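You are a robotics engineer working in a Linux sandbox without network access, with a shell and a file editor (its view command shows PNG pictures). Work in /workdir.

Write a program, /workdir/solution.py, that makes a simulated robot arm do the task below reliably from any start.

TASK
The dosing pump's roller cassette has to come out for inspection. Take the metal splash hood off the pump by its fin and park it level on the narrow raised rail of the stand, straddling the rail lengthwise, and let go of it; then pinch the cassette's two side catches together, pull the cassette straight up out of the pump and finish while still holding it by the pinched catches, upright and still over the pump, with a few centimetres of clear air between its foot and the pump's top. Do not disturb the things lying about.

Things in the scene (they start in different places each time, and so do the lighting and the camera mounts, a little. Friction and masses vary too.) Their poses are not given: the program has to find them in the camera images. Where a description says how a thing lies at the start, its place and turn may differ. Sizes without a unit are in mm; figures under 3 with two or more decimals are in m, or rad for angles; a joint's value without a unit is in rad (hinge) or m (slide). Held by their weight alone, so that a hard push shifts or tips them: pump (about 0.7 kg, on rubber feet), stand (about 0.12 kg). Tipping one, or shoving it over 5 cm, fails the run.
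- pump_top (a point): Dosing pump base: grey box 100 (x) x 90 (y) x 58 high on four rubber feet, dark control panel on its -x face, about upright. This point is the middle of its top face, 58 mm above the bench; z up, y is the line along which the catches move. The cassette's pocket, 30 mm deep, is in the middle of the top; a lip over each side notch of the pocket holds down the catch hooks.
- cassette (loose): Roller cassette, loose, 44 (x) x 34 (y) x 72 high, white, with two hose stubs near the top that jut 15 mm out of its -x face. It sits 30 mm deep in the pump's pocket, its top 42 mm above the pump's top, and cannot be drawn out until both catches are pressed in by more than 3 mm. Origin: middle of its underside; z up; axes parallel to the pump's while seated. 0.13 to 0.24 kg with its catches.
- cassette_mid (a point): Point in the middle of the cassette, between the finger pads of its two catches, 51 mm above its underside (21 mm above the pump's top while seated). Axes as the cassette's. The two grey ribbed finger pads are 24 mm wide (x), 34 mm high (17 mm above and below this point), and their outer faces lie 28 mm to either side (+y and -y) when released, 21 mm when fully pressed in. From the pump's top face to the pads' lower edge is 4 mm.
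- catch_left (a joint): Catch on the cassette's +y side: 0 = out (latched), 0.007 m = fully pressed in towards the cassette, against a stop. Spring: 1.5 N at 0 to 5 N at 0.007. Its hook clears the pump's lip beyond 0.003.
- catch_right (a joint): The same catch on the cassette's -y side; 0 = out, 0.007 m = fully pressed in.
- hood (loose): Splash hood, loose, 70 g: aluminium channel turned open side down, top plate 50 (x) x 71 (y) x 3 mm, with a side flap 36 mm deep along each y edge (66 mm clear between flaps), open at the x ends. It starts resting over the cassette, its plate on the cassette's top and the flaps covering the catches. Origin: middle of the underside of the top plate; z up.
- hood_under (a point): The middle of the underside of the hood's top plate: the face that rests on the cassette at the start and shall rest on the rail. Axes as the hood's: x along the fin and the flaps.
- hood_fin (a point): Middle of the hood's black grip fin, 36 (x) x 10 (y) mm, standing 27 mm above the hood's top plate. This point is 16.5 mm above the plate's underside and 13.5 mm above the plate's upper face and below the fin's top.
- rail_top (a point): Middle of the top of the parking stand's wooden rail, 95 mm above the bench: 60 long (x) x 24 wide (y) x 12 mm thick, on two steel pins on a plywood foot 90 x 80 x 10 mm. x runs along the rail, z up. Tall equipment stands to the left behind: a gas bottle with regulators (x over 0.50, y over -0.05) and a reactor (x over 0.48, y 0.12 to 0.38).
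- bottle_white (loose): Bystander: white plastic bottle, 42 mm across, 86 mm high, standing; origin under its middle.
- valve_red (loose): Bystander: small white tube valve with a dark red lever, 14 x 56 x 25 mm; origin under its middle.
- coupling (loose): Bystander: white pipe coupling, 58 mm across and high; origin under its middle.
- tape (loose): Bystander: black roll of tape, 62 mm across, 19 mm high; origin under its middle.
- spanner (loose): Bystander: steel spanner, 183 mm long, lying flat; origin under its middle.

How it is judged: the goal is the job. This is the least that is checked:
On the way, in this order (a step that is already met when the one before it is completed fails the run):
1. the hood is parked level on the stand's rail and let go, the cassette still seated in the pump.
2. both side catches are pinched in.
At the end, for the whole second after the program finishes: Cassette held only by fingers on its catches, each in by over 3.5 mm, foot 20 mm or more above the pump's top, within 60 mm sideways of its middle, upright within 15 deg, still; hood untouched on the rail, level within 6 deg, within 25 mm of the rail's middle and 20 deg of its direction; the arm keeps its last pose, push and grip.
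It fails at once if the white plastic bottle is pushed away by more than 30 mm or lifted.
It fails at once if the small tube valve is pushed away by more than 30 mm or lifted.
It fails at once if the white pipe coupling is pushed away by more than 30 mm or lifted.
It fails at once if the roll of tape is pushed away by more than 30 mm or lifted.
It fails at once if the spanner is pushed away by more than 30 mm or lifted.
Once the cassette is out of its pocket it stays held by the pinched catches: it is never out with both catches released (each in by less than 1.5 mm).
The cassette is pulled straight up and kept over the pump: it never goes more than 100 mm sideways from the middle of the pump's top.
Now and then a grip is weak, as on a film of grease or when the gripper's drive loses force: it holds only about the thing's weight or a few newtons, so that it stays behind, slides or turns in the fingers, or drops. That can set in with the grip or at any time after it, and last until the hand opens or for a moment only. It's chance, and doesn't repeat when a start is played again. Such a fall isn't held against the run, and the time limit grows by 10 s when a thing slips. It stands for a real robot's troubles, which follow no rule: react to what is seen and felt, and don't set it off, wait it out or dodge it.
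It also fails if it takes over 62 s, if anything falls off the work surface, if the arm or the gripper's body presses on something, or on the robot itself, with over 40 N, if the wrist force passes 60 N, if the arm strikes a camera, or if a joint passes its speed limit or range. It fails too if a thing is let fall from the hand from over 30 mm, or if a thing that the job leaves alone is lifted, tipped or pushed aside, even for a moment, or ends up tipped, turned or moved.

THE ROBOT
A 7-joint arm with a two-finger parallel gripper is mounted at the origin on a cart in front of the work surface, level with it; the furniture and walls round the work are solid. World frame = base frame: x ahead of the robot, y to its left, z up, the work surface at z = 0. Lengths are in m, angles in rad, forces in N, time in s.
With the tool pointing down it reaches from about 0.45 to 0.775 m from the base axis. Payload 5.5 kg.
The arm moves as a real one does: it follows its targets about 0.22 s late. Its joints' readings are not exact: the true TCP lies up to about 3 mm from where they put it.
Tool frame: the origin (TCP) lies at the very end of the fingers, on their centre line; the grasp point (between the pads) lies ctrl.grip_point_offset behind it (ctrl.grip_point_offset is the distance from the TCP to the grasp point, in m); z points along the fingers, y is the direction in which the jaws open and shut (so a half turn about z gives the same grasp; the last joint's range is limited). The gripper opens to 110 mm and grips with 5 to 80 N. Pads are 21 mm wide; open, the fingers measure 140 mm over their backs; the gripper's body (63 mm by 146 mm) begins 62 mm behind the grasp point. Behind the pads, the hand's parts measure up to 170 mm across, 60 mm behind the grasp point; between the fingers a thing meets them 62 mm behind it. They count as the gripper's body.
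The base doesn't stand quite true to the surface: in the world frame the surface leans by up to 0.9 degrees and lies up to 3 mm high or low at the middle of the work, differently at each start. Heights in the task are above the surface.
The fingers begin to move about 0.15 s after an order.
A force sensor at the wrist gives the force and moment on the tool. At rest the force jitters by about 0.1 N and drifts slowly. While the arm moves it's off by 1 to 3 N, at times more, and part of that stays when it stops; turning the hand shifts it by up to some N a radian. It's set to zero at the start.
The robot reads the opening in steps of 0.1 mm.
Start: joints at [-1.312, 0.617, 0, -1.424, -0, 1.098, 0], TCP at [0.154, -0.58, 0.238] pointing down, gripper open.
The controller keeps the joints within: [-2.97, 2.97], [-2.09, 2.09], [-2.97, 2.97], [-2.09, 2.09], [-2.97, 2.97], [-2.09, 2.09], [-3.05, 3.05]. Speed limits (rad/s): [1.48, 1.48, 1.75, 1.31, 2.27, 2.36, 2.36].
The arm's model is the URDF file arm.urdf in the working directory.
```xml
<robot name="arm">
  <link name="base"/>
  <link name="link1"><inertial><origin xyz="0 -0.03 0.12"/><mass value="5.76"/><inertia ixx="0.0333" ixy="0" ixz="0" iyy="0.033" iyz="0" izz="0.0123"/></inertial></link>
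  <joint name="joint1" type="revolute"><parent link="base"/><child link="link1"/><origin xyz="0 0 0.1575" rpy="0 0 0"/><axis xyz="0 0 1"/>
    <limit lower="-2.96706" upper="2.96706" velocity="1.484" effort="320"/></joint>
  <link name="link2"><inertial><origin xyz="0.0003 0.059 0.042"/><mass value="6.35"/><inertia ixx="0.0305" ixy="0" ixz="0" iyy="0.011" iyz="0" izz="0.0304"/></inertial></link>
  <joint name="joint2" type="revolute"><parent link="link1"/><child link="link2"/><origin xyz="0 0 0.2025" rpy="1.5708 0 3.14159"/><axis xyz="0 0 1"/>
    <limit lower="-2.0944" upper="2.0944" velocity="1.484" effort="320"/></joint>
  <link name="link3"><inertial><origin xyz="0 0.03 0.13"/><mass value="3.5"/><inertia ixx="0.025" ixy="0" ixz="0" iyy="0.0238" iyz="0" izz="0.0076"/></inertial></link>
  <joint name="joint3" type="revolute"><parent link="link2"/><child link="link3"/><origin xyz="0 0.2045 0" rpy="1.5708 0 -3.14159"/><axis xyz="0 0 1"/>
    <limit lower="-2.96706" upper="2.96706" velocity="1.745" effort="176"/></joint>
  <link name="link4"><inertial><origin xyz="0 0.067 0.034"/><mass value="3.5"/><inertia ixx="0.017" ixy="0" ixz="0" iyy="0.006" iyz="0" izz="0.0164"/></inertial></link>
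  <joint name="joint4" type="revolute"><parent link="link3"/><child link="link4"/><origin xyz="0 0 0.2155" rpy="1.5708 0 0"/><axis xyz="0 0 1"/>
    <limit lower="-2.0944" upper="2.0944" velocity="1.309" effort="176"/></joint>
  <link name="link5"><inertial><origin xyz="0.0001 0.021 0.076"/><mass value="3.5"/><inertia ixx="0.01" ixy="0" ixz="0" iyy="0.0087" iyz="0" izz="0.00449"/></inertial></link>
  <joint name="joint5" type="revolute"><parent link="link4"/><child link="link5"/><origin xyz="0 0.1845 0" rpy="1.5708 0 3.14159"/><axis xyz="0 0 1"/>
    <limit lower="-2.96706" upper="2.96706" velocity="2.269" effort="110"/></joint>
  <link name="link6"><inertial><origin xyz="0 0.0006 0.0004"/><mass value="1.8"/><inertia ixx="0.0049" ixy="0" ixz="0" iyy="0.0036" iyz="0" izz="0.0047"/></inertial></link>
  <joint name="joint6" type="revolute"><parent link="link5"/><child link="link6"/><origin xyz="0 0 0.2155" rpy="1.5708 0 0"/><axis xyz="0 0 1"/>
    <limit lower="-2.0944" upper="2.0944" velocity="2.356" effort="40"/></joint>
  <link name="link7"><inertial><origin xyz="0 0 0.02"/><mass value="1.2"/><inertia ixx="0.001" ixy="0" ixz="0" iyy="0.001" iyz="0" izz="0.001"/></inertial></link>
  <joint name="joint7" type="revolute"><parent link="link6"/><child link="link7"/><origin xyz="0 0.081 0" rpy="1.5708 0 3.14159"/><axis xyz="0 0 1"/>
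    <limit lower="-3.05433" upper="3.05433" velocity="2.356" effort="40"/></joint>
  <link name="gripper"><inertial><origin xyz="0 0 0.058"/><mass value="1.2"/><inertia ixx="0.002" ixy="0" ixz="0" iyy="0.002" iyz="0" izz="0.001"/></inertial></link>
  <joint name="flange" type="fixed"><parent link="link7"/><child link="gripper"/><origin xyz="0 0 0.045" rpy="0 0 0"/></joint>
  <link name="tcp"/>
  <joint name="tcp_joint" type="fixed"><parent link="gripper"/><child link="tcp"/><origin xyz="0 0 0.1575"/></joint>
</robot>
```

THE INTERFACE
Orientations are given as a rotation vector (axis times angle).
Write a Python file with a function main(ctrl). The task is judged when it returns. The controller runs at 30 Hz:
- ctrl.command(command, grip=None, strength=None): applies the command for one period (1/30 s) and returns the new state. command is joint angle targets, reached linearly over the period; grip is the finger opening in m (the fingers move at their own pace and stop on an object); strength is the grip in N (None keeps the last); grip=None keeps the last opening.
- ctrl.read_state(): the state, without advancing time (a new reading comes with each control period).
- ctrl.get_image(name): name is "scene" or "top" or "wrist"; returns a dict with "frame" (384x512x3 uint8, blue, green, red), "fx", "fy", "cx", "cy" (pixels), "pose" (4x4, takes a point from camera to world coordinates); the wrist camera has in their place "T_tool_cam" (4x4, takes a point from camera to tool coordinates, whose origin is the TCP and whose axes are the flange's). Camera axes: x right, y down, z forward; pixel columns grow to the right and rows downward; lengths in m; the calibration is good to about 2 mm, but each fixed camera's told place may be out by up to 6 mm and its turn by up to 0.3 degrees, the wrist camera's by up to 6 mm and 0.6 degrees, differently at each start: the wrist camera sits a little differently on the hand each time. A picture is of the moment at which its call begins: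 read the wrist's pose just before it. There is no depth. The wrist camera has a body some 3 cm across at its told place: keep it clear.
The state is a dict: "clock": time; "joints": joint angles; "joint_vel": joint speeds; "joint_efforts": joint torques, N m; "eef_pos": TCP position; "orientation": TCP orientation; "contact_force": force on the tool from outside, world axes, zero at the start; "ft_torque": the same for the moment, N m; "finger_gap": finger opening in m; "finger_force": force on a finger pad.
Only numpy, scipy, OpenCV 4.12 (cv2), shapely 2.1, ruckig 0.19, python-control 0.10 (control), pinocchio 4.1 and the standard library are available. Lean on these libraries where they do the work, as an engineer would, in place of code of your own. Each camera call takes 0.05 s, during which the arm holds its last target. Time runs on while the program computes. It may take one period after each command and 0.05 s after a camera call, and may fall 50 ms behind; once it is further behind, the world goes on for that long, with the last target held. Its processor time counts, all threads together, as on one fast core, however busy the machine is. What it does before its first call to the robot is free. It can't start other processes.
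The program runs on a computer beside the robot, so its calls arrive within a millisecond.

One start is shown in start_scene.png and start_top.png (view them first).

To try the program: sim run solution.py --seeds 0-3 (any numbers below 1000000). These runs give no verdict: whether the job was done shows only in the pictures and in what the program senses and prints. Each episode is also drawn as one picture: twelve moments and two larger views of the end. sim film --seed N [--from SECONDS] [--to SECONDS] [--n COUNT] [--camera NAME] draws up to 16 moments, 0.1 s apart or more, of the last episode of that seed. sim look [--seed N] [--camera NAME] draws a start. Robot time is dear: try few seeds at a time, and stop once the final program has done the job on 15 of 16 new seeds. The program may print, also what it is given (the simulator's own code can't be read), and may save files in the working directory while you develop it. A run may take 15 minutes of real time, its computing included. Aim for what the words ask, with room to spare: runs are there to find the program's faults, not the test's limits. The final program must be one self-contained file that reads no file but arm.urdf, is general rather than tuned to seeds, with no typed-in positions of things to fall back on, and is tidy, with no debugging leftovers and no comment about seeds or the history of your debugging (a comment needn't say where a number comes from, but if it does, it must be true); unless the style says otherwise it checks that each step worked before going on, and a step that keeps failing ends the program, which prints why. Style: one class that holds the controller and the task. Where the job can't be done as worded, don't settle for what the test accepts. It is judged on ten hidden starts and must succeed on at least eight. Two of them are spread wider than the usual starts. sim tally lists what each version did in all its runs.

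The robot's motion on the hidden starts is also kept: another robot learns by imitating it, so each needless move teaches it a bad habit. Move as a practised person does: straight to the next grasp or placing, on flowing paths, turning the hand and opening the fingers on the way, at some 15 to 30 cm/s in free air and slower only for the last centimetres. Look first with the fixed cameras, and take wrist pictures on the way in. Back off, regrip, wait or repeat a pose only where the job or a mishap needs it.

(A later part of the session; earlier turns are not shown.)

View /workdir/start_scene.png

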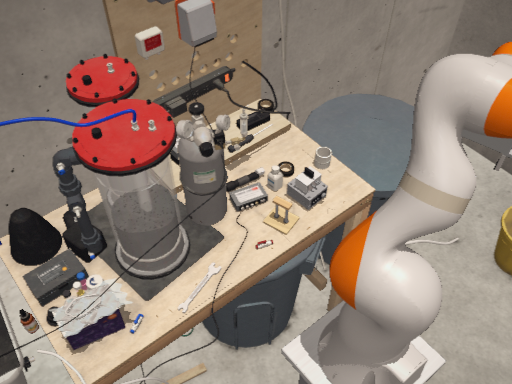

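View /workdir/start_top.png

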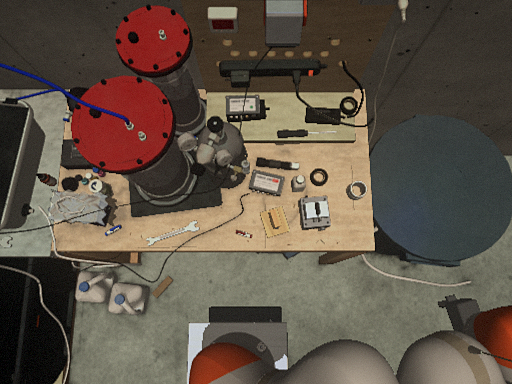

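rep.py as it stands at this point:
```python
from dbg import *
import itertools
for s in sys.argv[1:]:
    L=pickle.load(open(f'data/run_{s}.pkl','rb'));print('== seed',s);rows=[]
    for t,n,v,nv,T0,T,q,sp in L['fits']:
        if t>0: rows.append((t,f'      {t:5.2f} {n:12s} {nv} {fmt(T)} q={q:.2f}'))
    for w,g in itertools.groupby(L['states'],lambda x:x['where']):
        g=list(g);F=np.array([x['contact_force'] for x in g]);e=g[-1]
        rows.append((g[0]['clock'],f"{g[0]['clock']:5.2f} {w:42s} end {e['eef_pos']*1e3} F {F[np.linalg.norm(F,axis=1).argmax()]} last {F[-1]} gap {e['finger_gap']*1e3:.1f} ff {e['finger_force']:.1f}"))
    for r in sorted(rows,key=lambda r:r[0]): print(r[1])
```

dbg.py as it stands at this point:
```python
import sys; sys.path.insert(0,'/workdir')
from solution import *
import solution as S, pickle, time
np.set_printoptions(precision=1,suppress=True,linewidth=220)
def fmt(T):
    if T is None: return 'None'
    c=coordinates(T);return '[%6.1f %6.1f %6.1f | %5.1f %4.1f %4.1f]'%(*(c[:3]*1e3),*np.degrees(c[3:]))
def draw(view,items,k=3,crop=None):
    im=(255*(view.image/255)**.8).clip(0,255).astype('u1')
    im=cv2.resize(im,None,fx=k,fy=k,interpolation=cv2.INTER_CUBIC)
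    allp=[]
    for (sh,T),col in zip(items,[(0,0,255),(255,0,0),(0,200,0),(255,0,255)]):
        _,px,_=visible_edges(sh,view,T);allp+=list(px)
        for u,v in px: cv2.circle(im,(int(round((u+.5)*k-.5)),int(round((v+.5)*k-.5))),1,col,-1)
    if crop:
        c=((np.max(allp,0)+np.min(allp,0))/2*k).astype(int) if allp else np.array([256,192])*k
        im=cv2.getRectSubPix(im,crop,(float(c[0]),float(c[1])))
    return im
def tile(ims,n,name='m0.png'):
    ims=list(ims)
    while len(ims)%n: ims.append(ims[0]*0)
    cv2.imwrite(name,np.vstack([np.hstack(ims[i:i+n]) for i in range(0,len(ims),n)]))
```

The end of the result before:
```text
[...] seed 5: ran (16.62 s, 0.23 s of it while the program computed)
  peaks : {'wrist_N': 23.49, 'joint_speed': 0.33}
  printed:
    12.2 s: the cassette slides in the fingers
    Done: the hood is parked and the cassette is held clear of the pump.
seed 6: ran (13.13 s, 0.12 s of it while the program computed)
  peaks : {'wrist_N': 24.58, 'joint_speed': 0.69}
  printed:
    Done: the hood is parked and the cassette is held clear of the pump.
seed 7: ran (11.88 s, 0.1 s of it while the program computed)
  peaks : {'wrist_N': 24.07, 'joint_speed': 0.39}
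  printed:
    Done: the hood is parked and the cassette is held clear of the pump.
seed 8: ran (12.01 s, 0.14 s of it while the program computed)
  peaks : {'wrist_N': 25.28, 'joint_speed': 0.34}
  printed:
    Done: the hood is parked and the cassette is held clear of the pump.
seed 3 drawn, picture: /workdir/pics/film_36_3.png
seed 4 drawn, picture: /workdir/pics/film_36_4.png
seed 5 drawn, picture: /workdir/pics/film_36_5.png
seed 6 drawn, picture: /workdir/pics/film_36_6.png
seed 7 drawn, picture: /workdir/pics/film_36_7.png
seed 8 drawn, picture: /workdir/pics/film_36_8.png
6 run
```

```bash
cd /workdir; python3 rep.py 5 7; python3 - <<'E'
import pickle,numpy as np,cv2
ims=[]
for s in (4,7):
    L=pickle.load(open(f'data/run_{s}.pkl','rb'))['states']
    t=np.array([x['clock'] for x in L]);p=np.array([x['eef_pos'] for x in L]);v=np.linalg.norm(np.diff(p,axis=0),axis=1)/np.diff(t)
    im=np.full((400,1500,3),255,'u1')
    for k in range(14): cv2.line(im,(k*110,0),(k*110,400),(220,220,220))
    for k in range(4): cv2.line(im,(0,390-k*100),(1500,390-k*100),(220,220,220))
    for y,c in((v*1000,(0,0,255)),(p[1:,2]*1000,(255,0,0)),(np.array([x['finger_gap'] for x in L[1:]])*1000,(0,160,0))):
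        cv2.polylines(im,[np.c_[t[1:]*110,390-y].astype('i')],False,c,1,cv2.LINE_AA)
    ims.append(im)
cv2.imwrite('m0.png',np.vstack(ims))
E
```

View /workdir/m0.png

View /workdir/pics/film_36_5.png

```text
== seed 5
 0.31 park_hood/grasp_hood/advance               end [ 473.4 -345.7  144.8] F [-2.3  1.3  2.1] last [-0.  -0.9  0.7] gap 40.0 ff 0.0
       1.74 HOODED_PUMP  1 [ 474.0 -345.1   -8.5 |  15.4  0.3  0.0] q=0.73
       1.74 HOOD         1 [ 474.7 -344.5   90.4 |  15.8  0.2  0.2] q=0.78
       2.02 HOOD         2 [ 474.2 -344.9   92.1 |  15.9  0.2  0.2] q=0.75
       2.44 HOOD         3 [ 474.1 -344.9   92.1 |  16.1  0.0  0.3] q=0.75
 2.52 park_hood/grasp_hood/arrive                end [ 474.  -344.9  105. ] F [ 0.3 -0.5  1.8] last [ 0.4 -0.6 -0.9] gap 40.0 ff 0.0
 2.92 park_hood/grasp_hood/close_on              end [ 474.1 -344.8  101.4] F [-1.4  0.9  8. ] last [-1.4  0.9  8. ] gap 10.0 ff 15.0
       3.23 HOOD         1 [   0.7   -0.1   -6.9 |  -0.1 -0.3  0.6] q=0.94
 3.31 park_hood/carry_hood/advance               end [ 480.4 -150.8  149.4] F [-1.8  1.1  9.5] last [-1.   2.2 -1.7] gap 9.9 ff 13.7
       3.71 HOOD         1 [   0.6   -0.0   -7.6 |  -0.1 -0.7  0.5] q=0.78
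       4.66 HOOD         1 [   0.5    0.0   -8.1 |   0.0 -0.7  0.6] q=0.89
       4.66 STAND        3 [ 481.7 -124.0   -8.3 |  14.4 -0.1  0.2] q=0.63
       4.97 HOOD         1 [   0.5   -0.1   -7.7 |   0.0 -0.4  0.6] q=0.86
       4.97 STAND        3 [ 482.1 -124.8   -5.8 |  14.7 -0.2  0.4] q=0.70
 5.06 park_hood/set_down/advance                 end [ 481.4 -125.6   97.2] F [-2.6 -0.2 14.8] last [-2.6 -0.2 14.8] gap 9.9 ff 15.0
 6.42 park_hood/set_down/let_go                  end [ 481.4 -125.6   97.2] F [-5.3 -0.3 25.7] last [ 0.3 -0.2 -0. ] gap 28.8 ff 0.0
 6.66 park_hood/advance                          end [ 481.5 -125.6  114.6] F [-0.1 -0.3 -1.7] last [-0.6 -0.9  0.1] gap 70.0 ff 0.0
       7.09 HOOD         1 [ 481.8 -125.5   90.4 |  14.6 -0.6  0.9] q=0.93
 7.17 pull_cassette/approach_cassette/advance    end [ 473.7 -344.   122.7] F [ 0.4 -2.6 -0.8] last [ 1.4 -1.2  0.4] gap 70.0 ff 0.0
       7.97 OPEN_PUMP    1 [ 472.8 -345.0   -7.8 |  15.5  0.7  0.0] q=0.89
       8.26 OPEN_PUMP    2 [ 473.2 -344.5   -7.6 |  15.4  0.6  0.2] q=0.77
       8.71 OPEN_PUMP    3 [ 473.5 -344.6   -8.3 |  15.5  0.3  0.4] q=0.73
 8.79 pull_cassette/arrive                       end [ 473.6 -344.7   61. ] F [ 0.1 -0.2 -1.6] last [ 0.4 -0.2  0.1] gap 70.0 ff 0.0
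 9.39 pull_cassette/close_on                     end [ 473.8 -345.    58.8] F [-1.6 -2.  22.9] last [-2.7  0.4 15.6] gap 40.4 ff 20.1
       9.66 CASSETTE     1 [  -3.6    0.4  -39.7 |   0.0  2.7  0.5] q=0.92
 9.74 pull_cassette/draw_cassette/advance        end [ 473.7 -344.8  122.3] F [-2.6  0.3 16.7] last [ 0.6  0.2 -1.2] gap 40.1 ff 19.9
      10.07 CASSETTE     1 [  -3.3    0.4  -39.6 |   0.0  2.5  0.6] q=0.89
      10.43 CASSETTE     1 [  -1.0    0.5  -41.9 |   0.1  0.2  0.7] q=0.85
      10.81 CASSETTE     1 [  -1.0    0.6  -42.3 |   0.1  0.2  0.8] q=0.80
10.89 pull_cassette/draw_cassette/put_back/set_down/advance end [ 473.3 -345.    87.8] F [0.8 0.6 9. ] last [0.8 0.6 9. ] gap 40.4 ff 20.0
11.99 pull_cassette/draw_cassette/put_back/set_down/let_go end [ 473.3 -345.    86.5] F [ 2.6 -0.2 -3.1] last [ 0.3 -0.4  0.2] gap 59.1 ff 0.0
      12.19 CASSETTE     1 [ 446.9 -359.3   60.6 |  15.8 26.1 -5.2] q=0.94
      12.19 CASSETTE     1 [ 470.3 -345.3   47.3 |  15.4  3.2  0.6] q=0.84
      12.19 CASSETTE     1 [ 436.3 -364.3   37.3 |  15.7 26.2 -4.9] q=0.76
      12.19 CASSETTE     1 [ 435.4 -363.5   28.7 |  15.4 21.6 -3.2] q=0.52
12.38 pull_cassette/arrive                       end [ 462.9 -350.8   94.2] F [ 0.9 -0.8  0.2] last [ 0.6 -0.2  0.1] gap 70.0 ff 0.0
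13.95 pull_cassette/close_on                     end [ 462.3 -351.3   94.9] F [ 0.5 -0.5 -3.5] last [ 0.2 -0.1 -1.4] gap 40.1 ff 19.3
      14.22 CASSETTE     1 [   2.8   -0.7  -37.7 |  -0.0 -1.1  0.1] q=0.14
      14.22 CASSETTE     1 [   8.9   -0.4  -37.8 |  -0.0 -2.5  0.3] q=0.55
      14.22 CASSETTE     1 [ -19.8   -0.2  -28.4 |   0.0 20.6  0.1] q=0.32
14.30 pull_cassette/draw_cassette/advance        end [ 462.2 -351.3  127.3] F [ 0.6 -0.6 -2.6] last [-0.2 -0.2 -1.7] gap 40.3 ff 19.3
      14.63 CASSETTE     1 [   9.4   -0.2  -37.3 |   0.0 -2.8  0.5] q=0.45
      14.63 CASSETTE     1 [   9.4   -0.2  -37.3 |   0.0 -2.8  0.5] q=0.45
      14.63 CASSETTE     1 [  13.7   -0.7  -52.5 |   0.1 -10.8  0.6] q=0.39
      15.02 CASSETTE     1 [   9.7   -0.1  -37.3 |   0.0 -3.0  0.6] q=0.47
      15.02 CASSETTE     1 [   9.7   -0.1  -37.3 |   0.0 -3.0  0.6] q=0.47
      15.02 CASSETTE     1 [  34.1   -0.3  -37.5 |   0.1 -21.3  0.5] q=0.40
      15.27 CASSETTE     1 [   9.8   -0.0  -37.2 |   0.0 -3.0  0.7] q=0.48
      15.27 CASSETTE     1 [   9.8   -0.0  -37.2 |   0.0 -3.0  0.7] q=0.48
      15.27 CASSETTE     1 [   9.5   -0.5  -49.5 |   0.0 -6.4  1.1] q=0.46
== seed 7
 0.28 park_hood/grasp_hood/advance               end [ 451.7 -231.9  147.4] F [ 3.1  1.6 -1. ] last [-0.1  0.1  1. ] gap 40.0 ff 0.0
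       1.95 HOODED_PUMP  1 [ 450.3 -229.9   -5.1 |   1.7 -0.1  0.4] q=0.72
       1.95 HOOD         1 [ 450.3 -230.3   93.5 |   0.2 -0.1  0.3] q=0.77
       2.23 HOOD         2 [ 450.1 -231.1   94.7 |   0.3 -0.1  0.5] q=0.72
       2.65 HOOD         3 [ 450.0 -230.9   94.4 |   0.4 -0.1  0.5] q=0.75
 2.73 park_hood/grasp_hood/arrive                end [ 452.1 -230.9  107.5] F [ 1.4 -0.2 -1. ] last [-0.1 -0.1 -1.4] gap 40.0 ff 0.0
 3.13 park_hood/grasp_hood/close_on              end [ 452.2 -230.9  103.9] F [-1.8  1.3  9.7] last [-1.8  1.3  9.7] gap 10.0 ff 15.0
       3.43 HOOD         1 [  -3.0    0.1   -8.0 |   0.0  8.7  0.6] q=0.78
 3.52 park_hood/carry_hood/advance               end [ 474.8 -123.1  152.7] F [-2.5  1.4 11.9] last [-0.3  1.  -0.9] gap 9.9 ff 15.0
       3.92 HOOD         1 [  -2.7   -0.1   -7.2 |   0.0  8.8  0.6] q=0.84
       4.60 HOOD         1 [  -2.7    0.0   -7.4 |   0.1  8.9  0.7] q=0.85
       4.60 STAND        3 [ 478.3  -96.3   -6.2 |   2.3  0.2 -0.2] q=0.56
       4.88 HOOD         1 [  -2.6   -0.1   -7.0 |  -0.0  9.0  0.7] q=0.84
       4.88 STAND        3 [ 478.7  -96.2   -4.1 |   0.4  0.1  0.2] q=0.63
 4.97 park_hood/set_down/advance                 end [480.3 -96.4 100.5] F [-3.4 -0.  15.6] last [-3.4 -0.  15.6] gap 9.9 ff 15.0
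 6.07 park_hood/set_down/let_go                  end [480.3 -96.4 100.5] F [-6.3 -0.3 27.1] last [-0.4  0.1  0.4] gap 28.8 ff 0.0
 6.30 park_hood/advance                          end [480.3 -96.4 117.9] F [-1.3 -0.9 -0.2] last [-1.3 -0.9 -0.2] gap 70.0 ff 0.0
       6.73 HOOD         1 [ 479.0  -96.4   91.0 |   0.4 -1.1  0.9] q=0.93
 6.82 pull_cassette/approach_cassette/advance    end [ 451.5 -228.7  126.2] F [-1.1  1.8  0.8] last [-0.6  0.1  0.9] gap 70.0 ff 0.0
       7.32 OPEN_PUMP    1 [ 451.0 -229.4   -4.6 |   2.9  0.1  0.4] q=0.83
       7.60 OPEN_PUMP    2 [ 451.1 -229.2   -3.9 |   2.9  0.2  0.2] q=0.78
       8.05 OPEN_PUMP    3 [ 450.9 -229.3   -4.6 |   2.8  0.2  0.4] q=0.71
 8.13 pull_cassette/arrive                       end [ 451.  -229.5   64.7] F [ 0.6 -0.4 -1.9] last [-0.  -0.1 -0.8] gap 70.0 ff 0.0
 8.73 pull_cassette/close_on                     end [ 451.1 -229.6   62.4] F [-2.9 -1.1 21.7] last [-3.3  0.7 16.9] gap 40.5 ff 20.2
       9.00 CASSETTE     1 [  -2.6    0.4  -39.1 |   0.0  2.0  0.5] q=0.82
 9.08 pull_cassette/draw_cassette/advance        end [ 450.9 -229.5  131.8] F [-3.7  0.7 18.2] last [-0.3  0.3 -2.1] gap 40.1 ff 20.0
       9.42 CASSETTE     1 [  -1.9    0.4  -39.4 |  -0.0  1.3  0.4] q=0.88
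       9.80 CASSETTE     1 [  -0.7    0.4  -40.5 |  -0.0  0.2  0.4] q=0.88
      10.18 CASSETTE     1 [  -0.6    0.4  -40.4 |  -0.0 -0.1  0.4] q=0.88
      10.53 CASSETTE     1 [  -0.8    0.4  -40.6 |  -0.0  0.2  0.4] q=0.84
```

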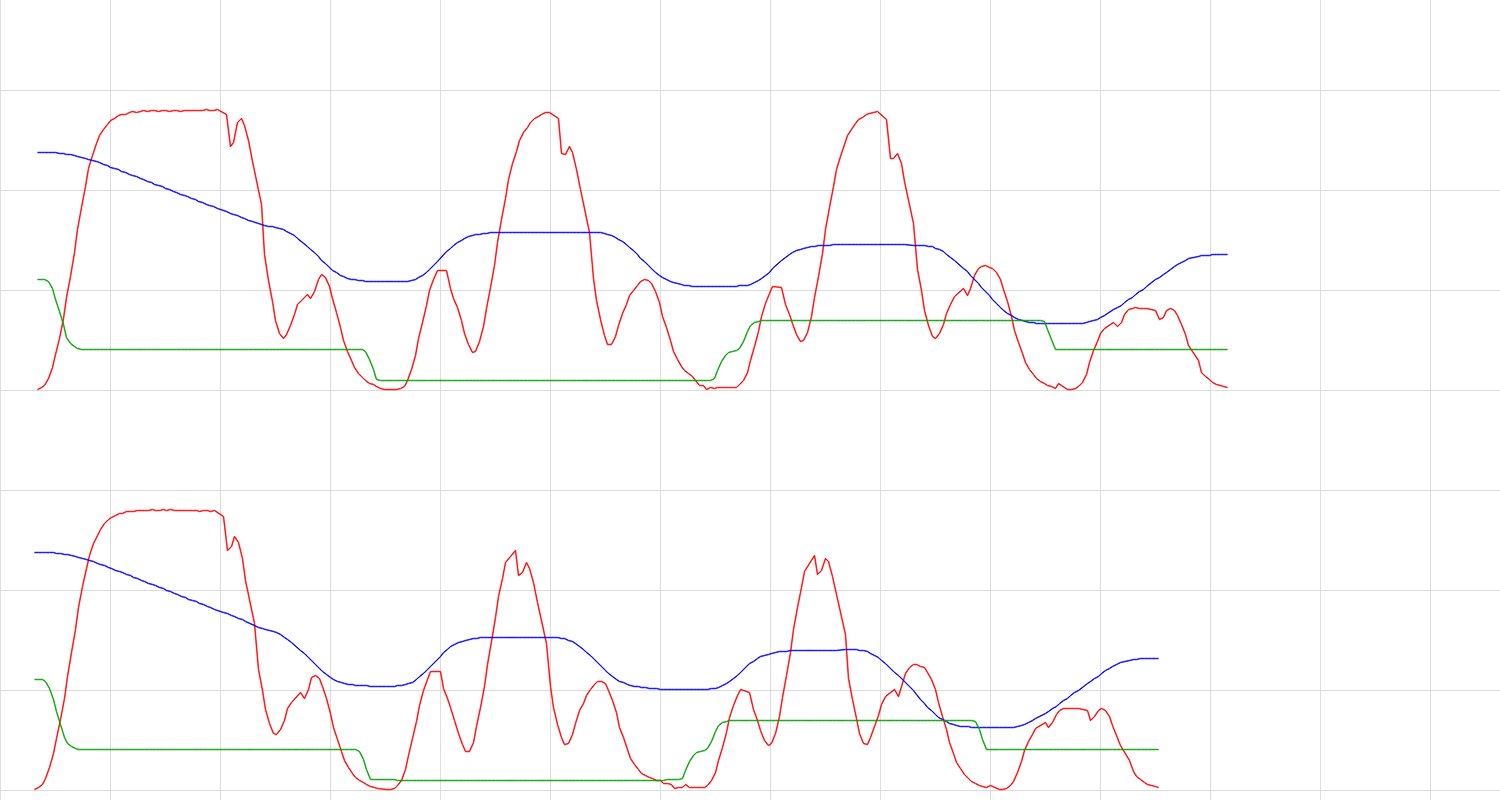

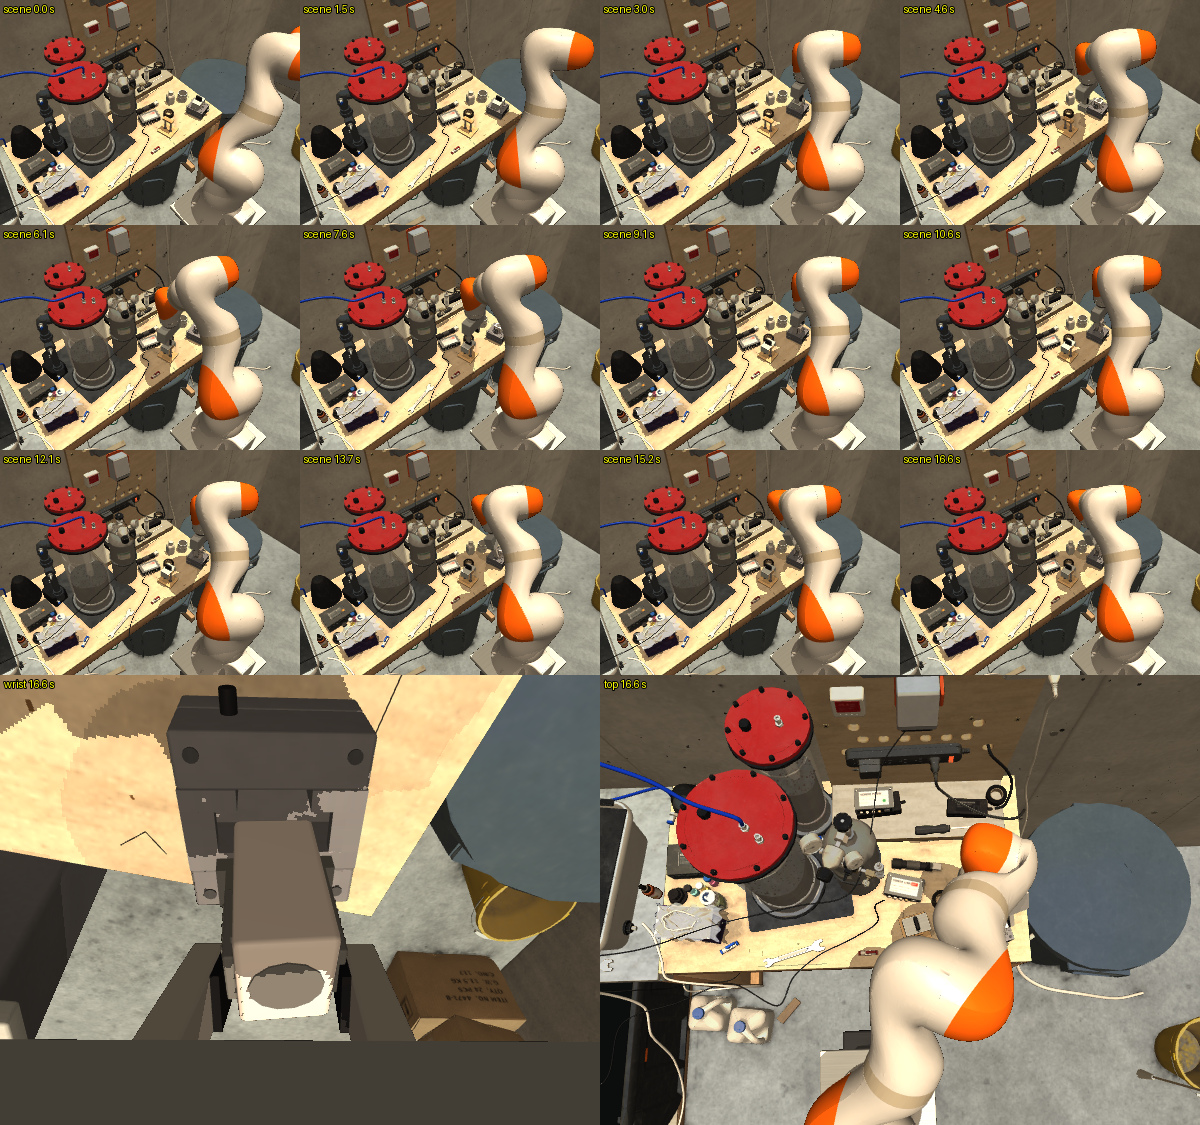

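```bash
cd /workdir; cat > t5.py <<'E'
from dbg import *
Ls={s:pickle.load(open(f'data/run_{s}.pkl','rb')) for s in range(3,9)}
def V(f): return View(f[2][0][0].astype('f'),*f[2][0][1:])
data=[]
for s,L in Ls.items():
    F=[f for f in L['fits'] if f[1]=='CASSETTE' and f[7]==IN_FINGERS]
    ts=sorted({f[0] for f in F})[:4];F=[next(f for f in F if f[0]==t) for t in ts]
    data.append((F[0][4],[V(f) for f in F]))
for lx,ly,h,r,dh in [(44,34,72,12.9,72),(43.2,33.4,71.6,12.9,72),(43,33.2,71.5,12.9,72.4),(43.4,33.2,71.2,12.9,72.3),(43.4,33.4,71.5,12.6,72.3),(43.4,33.4,71.5,12.9,73),(44,33.4,71.3,12.9,72.5)]:
    sh=make_shape([box(lx,ly,.3,h)],discs=[(r*MM,dh*MM)],step=2.5*MM)
    R=[]
    for T0,vs in data:
        row=[]
        for v in vs:
            T,q=fit(sh,[v],T0,IN_FINGERS,(6,4,3,2));c=coordinates(relative(T0,T));row.append([c[0]*1e3,c[2]*1e3,np.degrees(c[4]),q*10])
        R.append(row)
    R=np.array(R);print((lx,ly,h,r,dh),'mean',*R.mean(0),'sd',*R.std(0)[[0,3]])
for s,L in Ls.items():
    st=L['states'];i=next(i for i,x in enumerate(st) if 'let_go' in x['where'])
    print(s,np.array([x['contact_force'][2] for x in st[i-4:i+8]]),np.diff([x['eef_pos'][2] for x in st[i-4:i+1]])*30e3)
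    F=[f for f in L['fits'] if f[0]<st[i]['clock']];stand=[f for f in F if f[1]=='STAND'][-1][5];ih=[f for f in F if f[1]=='HOOD'][-1][5]
    g=[f for f in F if f[1]=='HOOD' and f[7]==IN_FINGERS][0]
    print('   early by',(st[i-1]['eef_pos'][2]+ih[2,3]-stand[2,3]-.095)*1e3,' in-hand vs expected',(g[5]-g[4])[:3,3]*1e3)
E
python3 t5.py
```

```text
(44, 34, 72, 12.9, 72) mean [-2.5 -0.3  2.   8.4] [-2.  -0.6  1.5  8.5] [-0.5 -1.8  0.   8.4] [-0.5 -1.9  0.   8.4] sd [0.7 0.4 0.4 0.6] [0.2 0.6 0.3 0.5]
(43.2, 33.4, 71.6, 12.9, 72) mean [-1.1  1.8  1.8  7.9] [-0.6  1.5  1.4  8.4] [0.6 0.6 0.2 8.4] [0.6 0.5 0.2 8.4] sd [0.6 0.4 0.4 0.5] [0.2 0.6 0.3 0.4]
(43, 33.2, 71.5, 12.9, 72.4) mean [-0.7  2.5  1.9  8.9] [-0.3  2.2  1.5  9. ] [0.9 1.3 0.3 8.9] [0.9 1.3 0.3 8.8] sd [0.6 0.4 0.3 0.5] [0.2 0.3 0.2 0.3]
(43.4, 33.2, 71.2, 12.9, 72.3) mean [-0.9  2.7  1.9  9.5] [-0.5  2.3  1.6  9.5] [0.7 1.4 0.4 9.2] [0.7 1.4 0.3 9. ] sd [0.5 0.4 0.3 0.4] [0.2 0.3 0.2 0.4]
(43.4, 33.4, 71.5, 12.6, 72.3) mean [-1.2  1.7  1.9  9.6] [-0.8  1.3  1.6  9.4] [0.4 0.4 0.4 9.3] [0.4 0.4 0.3 9.1] sd [0.6 0.3 0.3 0.4] [0.2 0.4 0.2 0.3]
(43.4, 33.4, 71.5, 12.9, 73) mean [-1.1  1.6  1.8  9.6] [-0.7  1.3  1.5  9.5] [0.4 0.3 0.4 9.3] [0.4 0.3 0.3 9.1] sd [0.6 0.3 0.3 0.3] [0.2 0.3 0.2 0.3]
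(44, 33.4, 71.3, 12.9, 72.5) mean [-1.3  1.5  1.7  9.6] [-0.9  1.3  1.4  9.5] [0.1 0.3 0.3 9.2] [0.1 0.3 0.3 9.1] sd [0.5 0.4 0.2 0.4] [0.2 0.4 0.2 0.3]
3 [-1.1 -1.  -0.8  5.2 12.3 15.3 11.4  7.3 -0.7 -0.5 -0.3 -0.4] [-7.  -7.1 -6.6 -3.1]
   early by -1.3504706883910726  in-hand vs expected [0.5 0.1 1.2]
4 [-0.4 -0.3 -0.2 21.3 30.1 30.1 25.9 15.4 -0.2  0.2  0.5  0.5] [-16.2 -13.8  -9.2  -4.4]
   early by 3.6255061200724246  in-hand vs expected [0.7 0.3 1.7]
5 [ 1.   1.4  1.4 14.8 23.3 25.7 22.8 16.4 -0.5 -0.  -0.   0.2] [-7.2 -7.1 -5.9 -2.6]
   early by 0.371237133164809  in-hand vs expected [ 0.7 -0.2  2.4]
6 [ 1.2  1.2  1.3 13.4 24.5 29.5 20.9 13.1 -0.4  0.   0.1  0.2] [-7.  -7.  -6.9 -2.2]
   early by -1.5468933402086604  in-hand vs expected [0.6 0.2 1.2]
7 [-0.9 -0.7  2.7 15.6 23.7 27.1 23.8 16.3 -0.4 -0.1  0.4  0.4] [-9.9 -9.1 -6.  -3. ]
   early by 2.690189712367161  in-hand vs expected [ 0.7 -0.1  1. ]
8 [-0.7 -0.7  0.9 19.8 25.4 28.3 21.7 13.6 -0.6 -0.1 -0.2  0.1] [-7.4 -7.2 -4.3 -1.8]
   early by 0.6199861311524807  in-hand vs expected [-0.3 -0.  -0.2]
```

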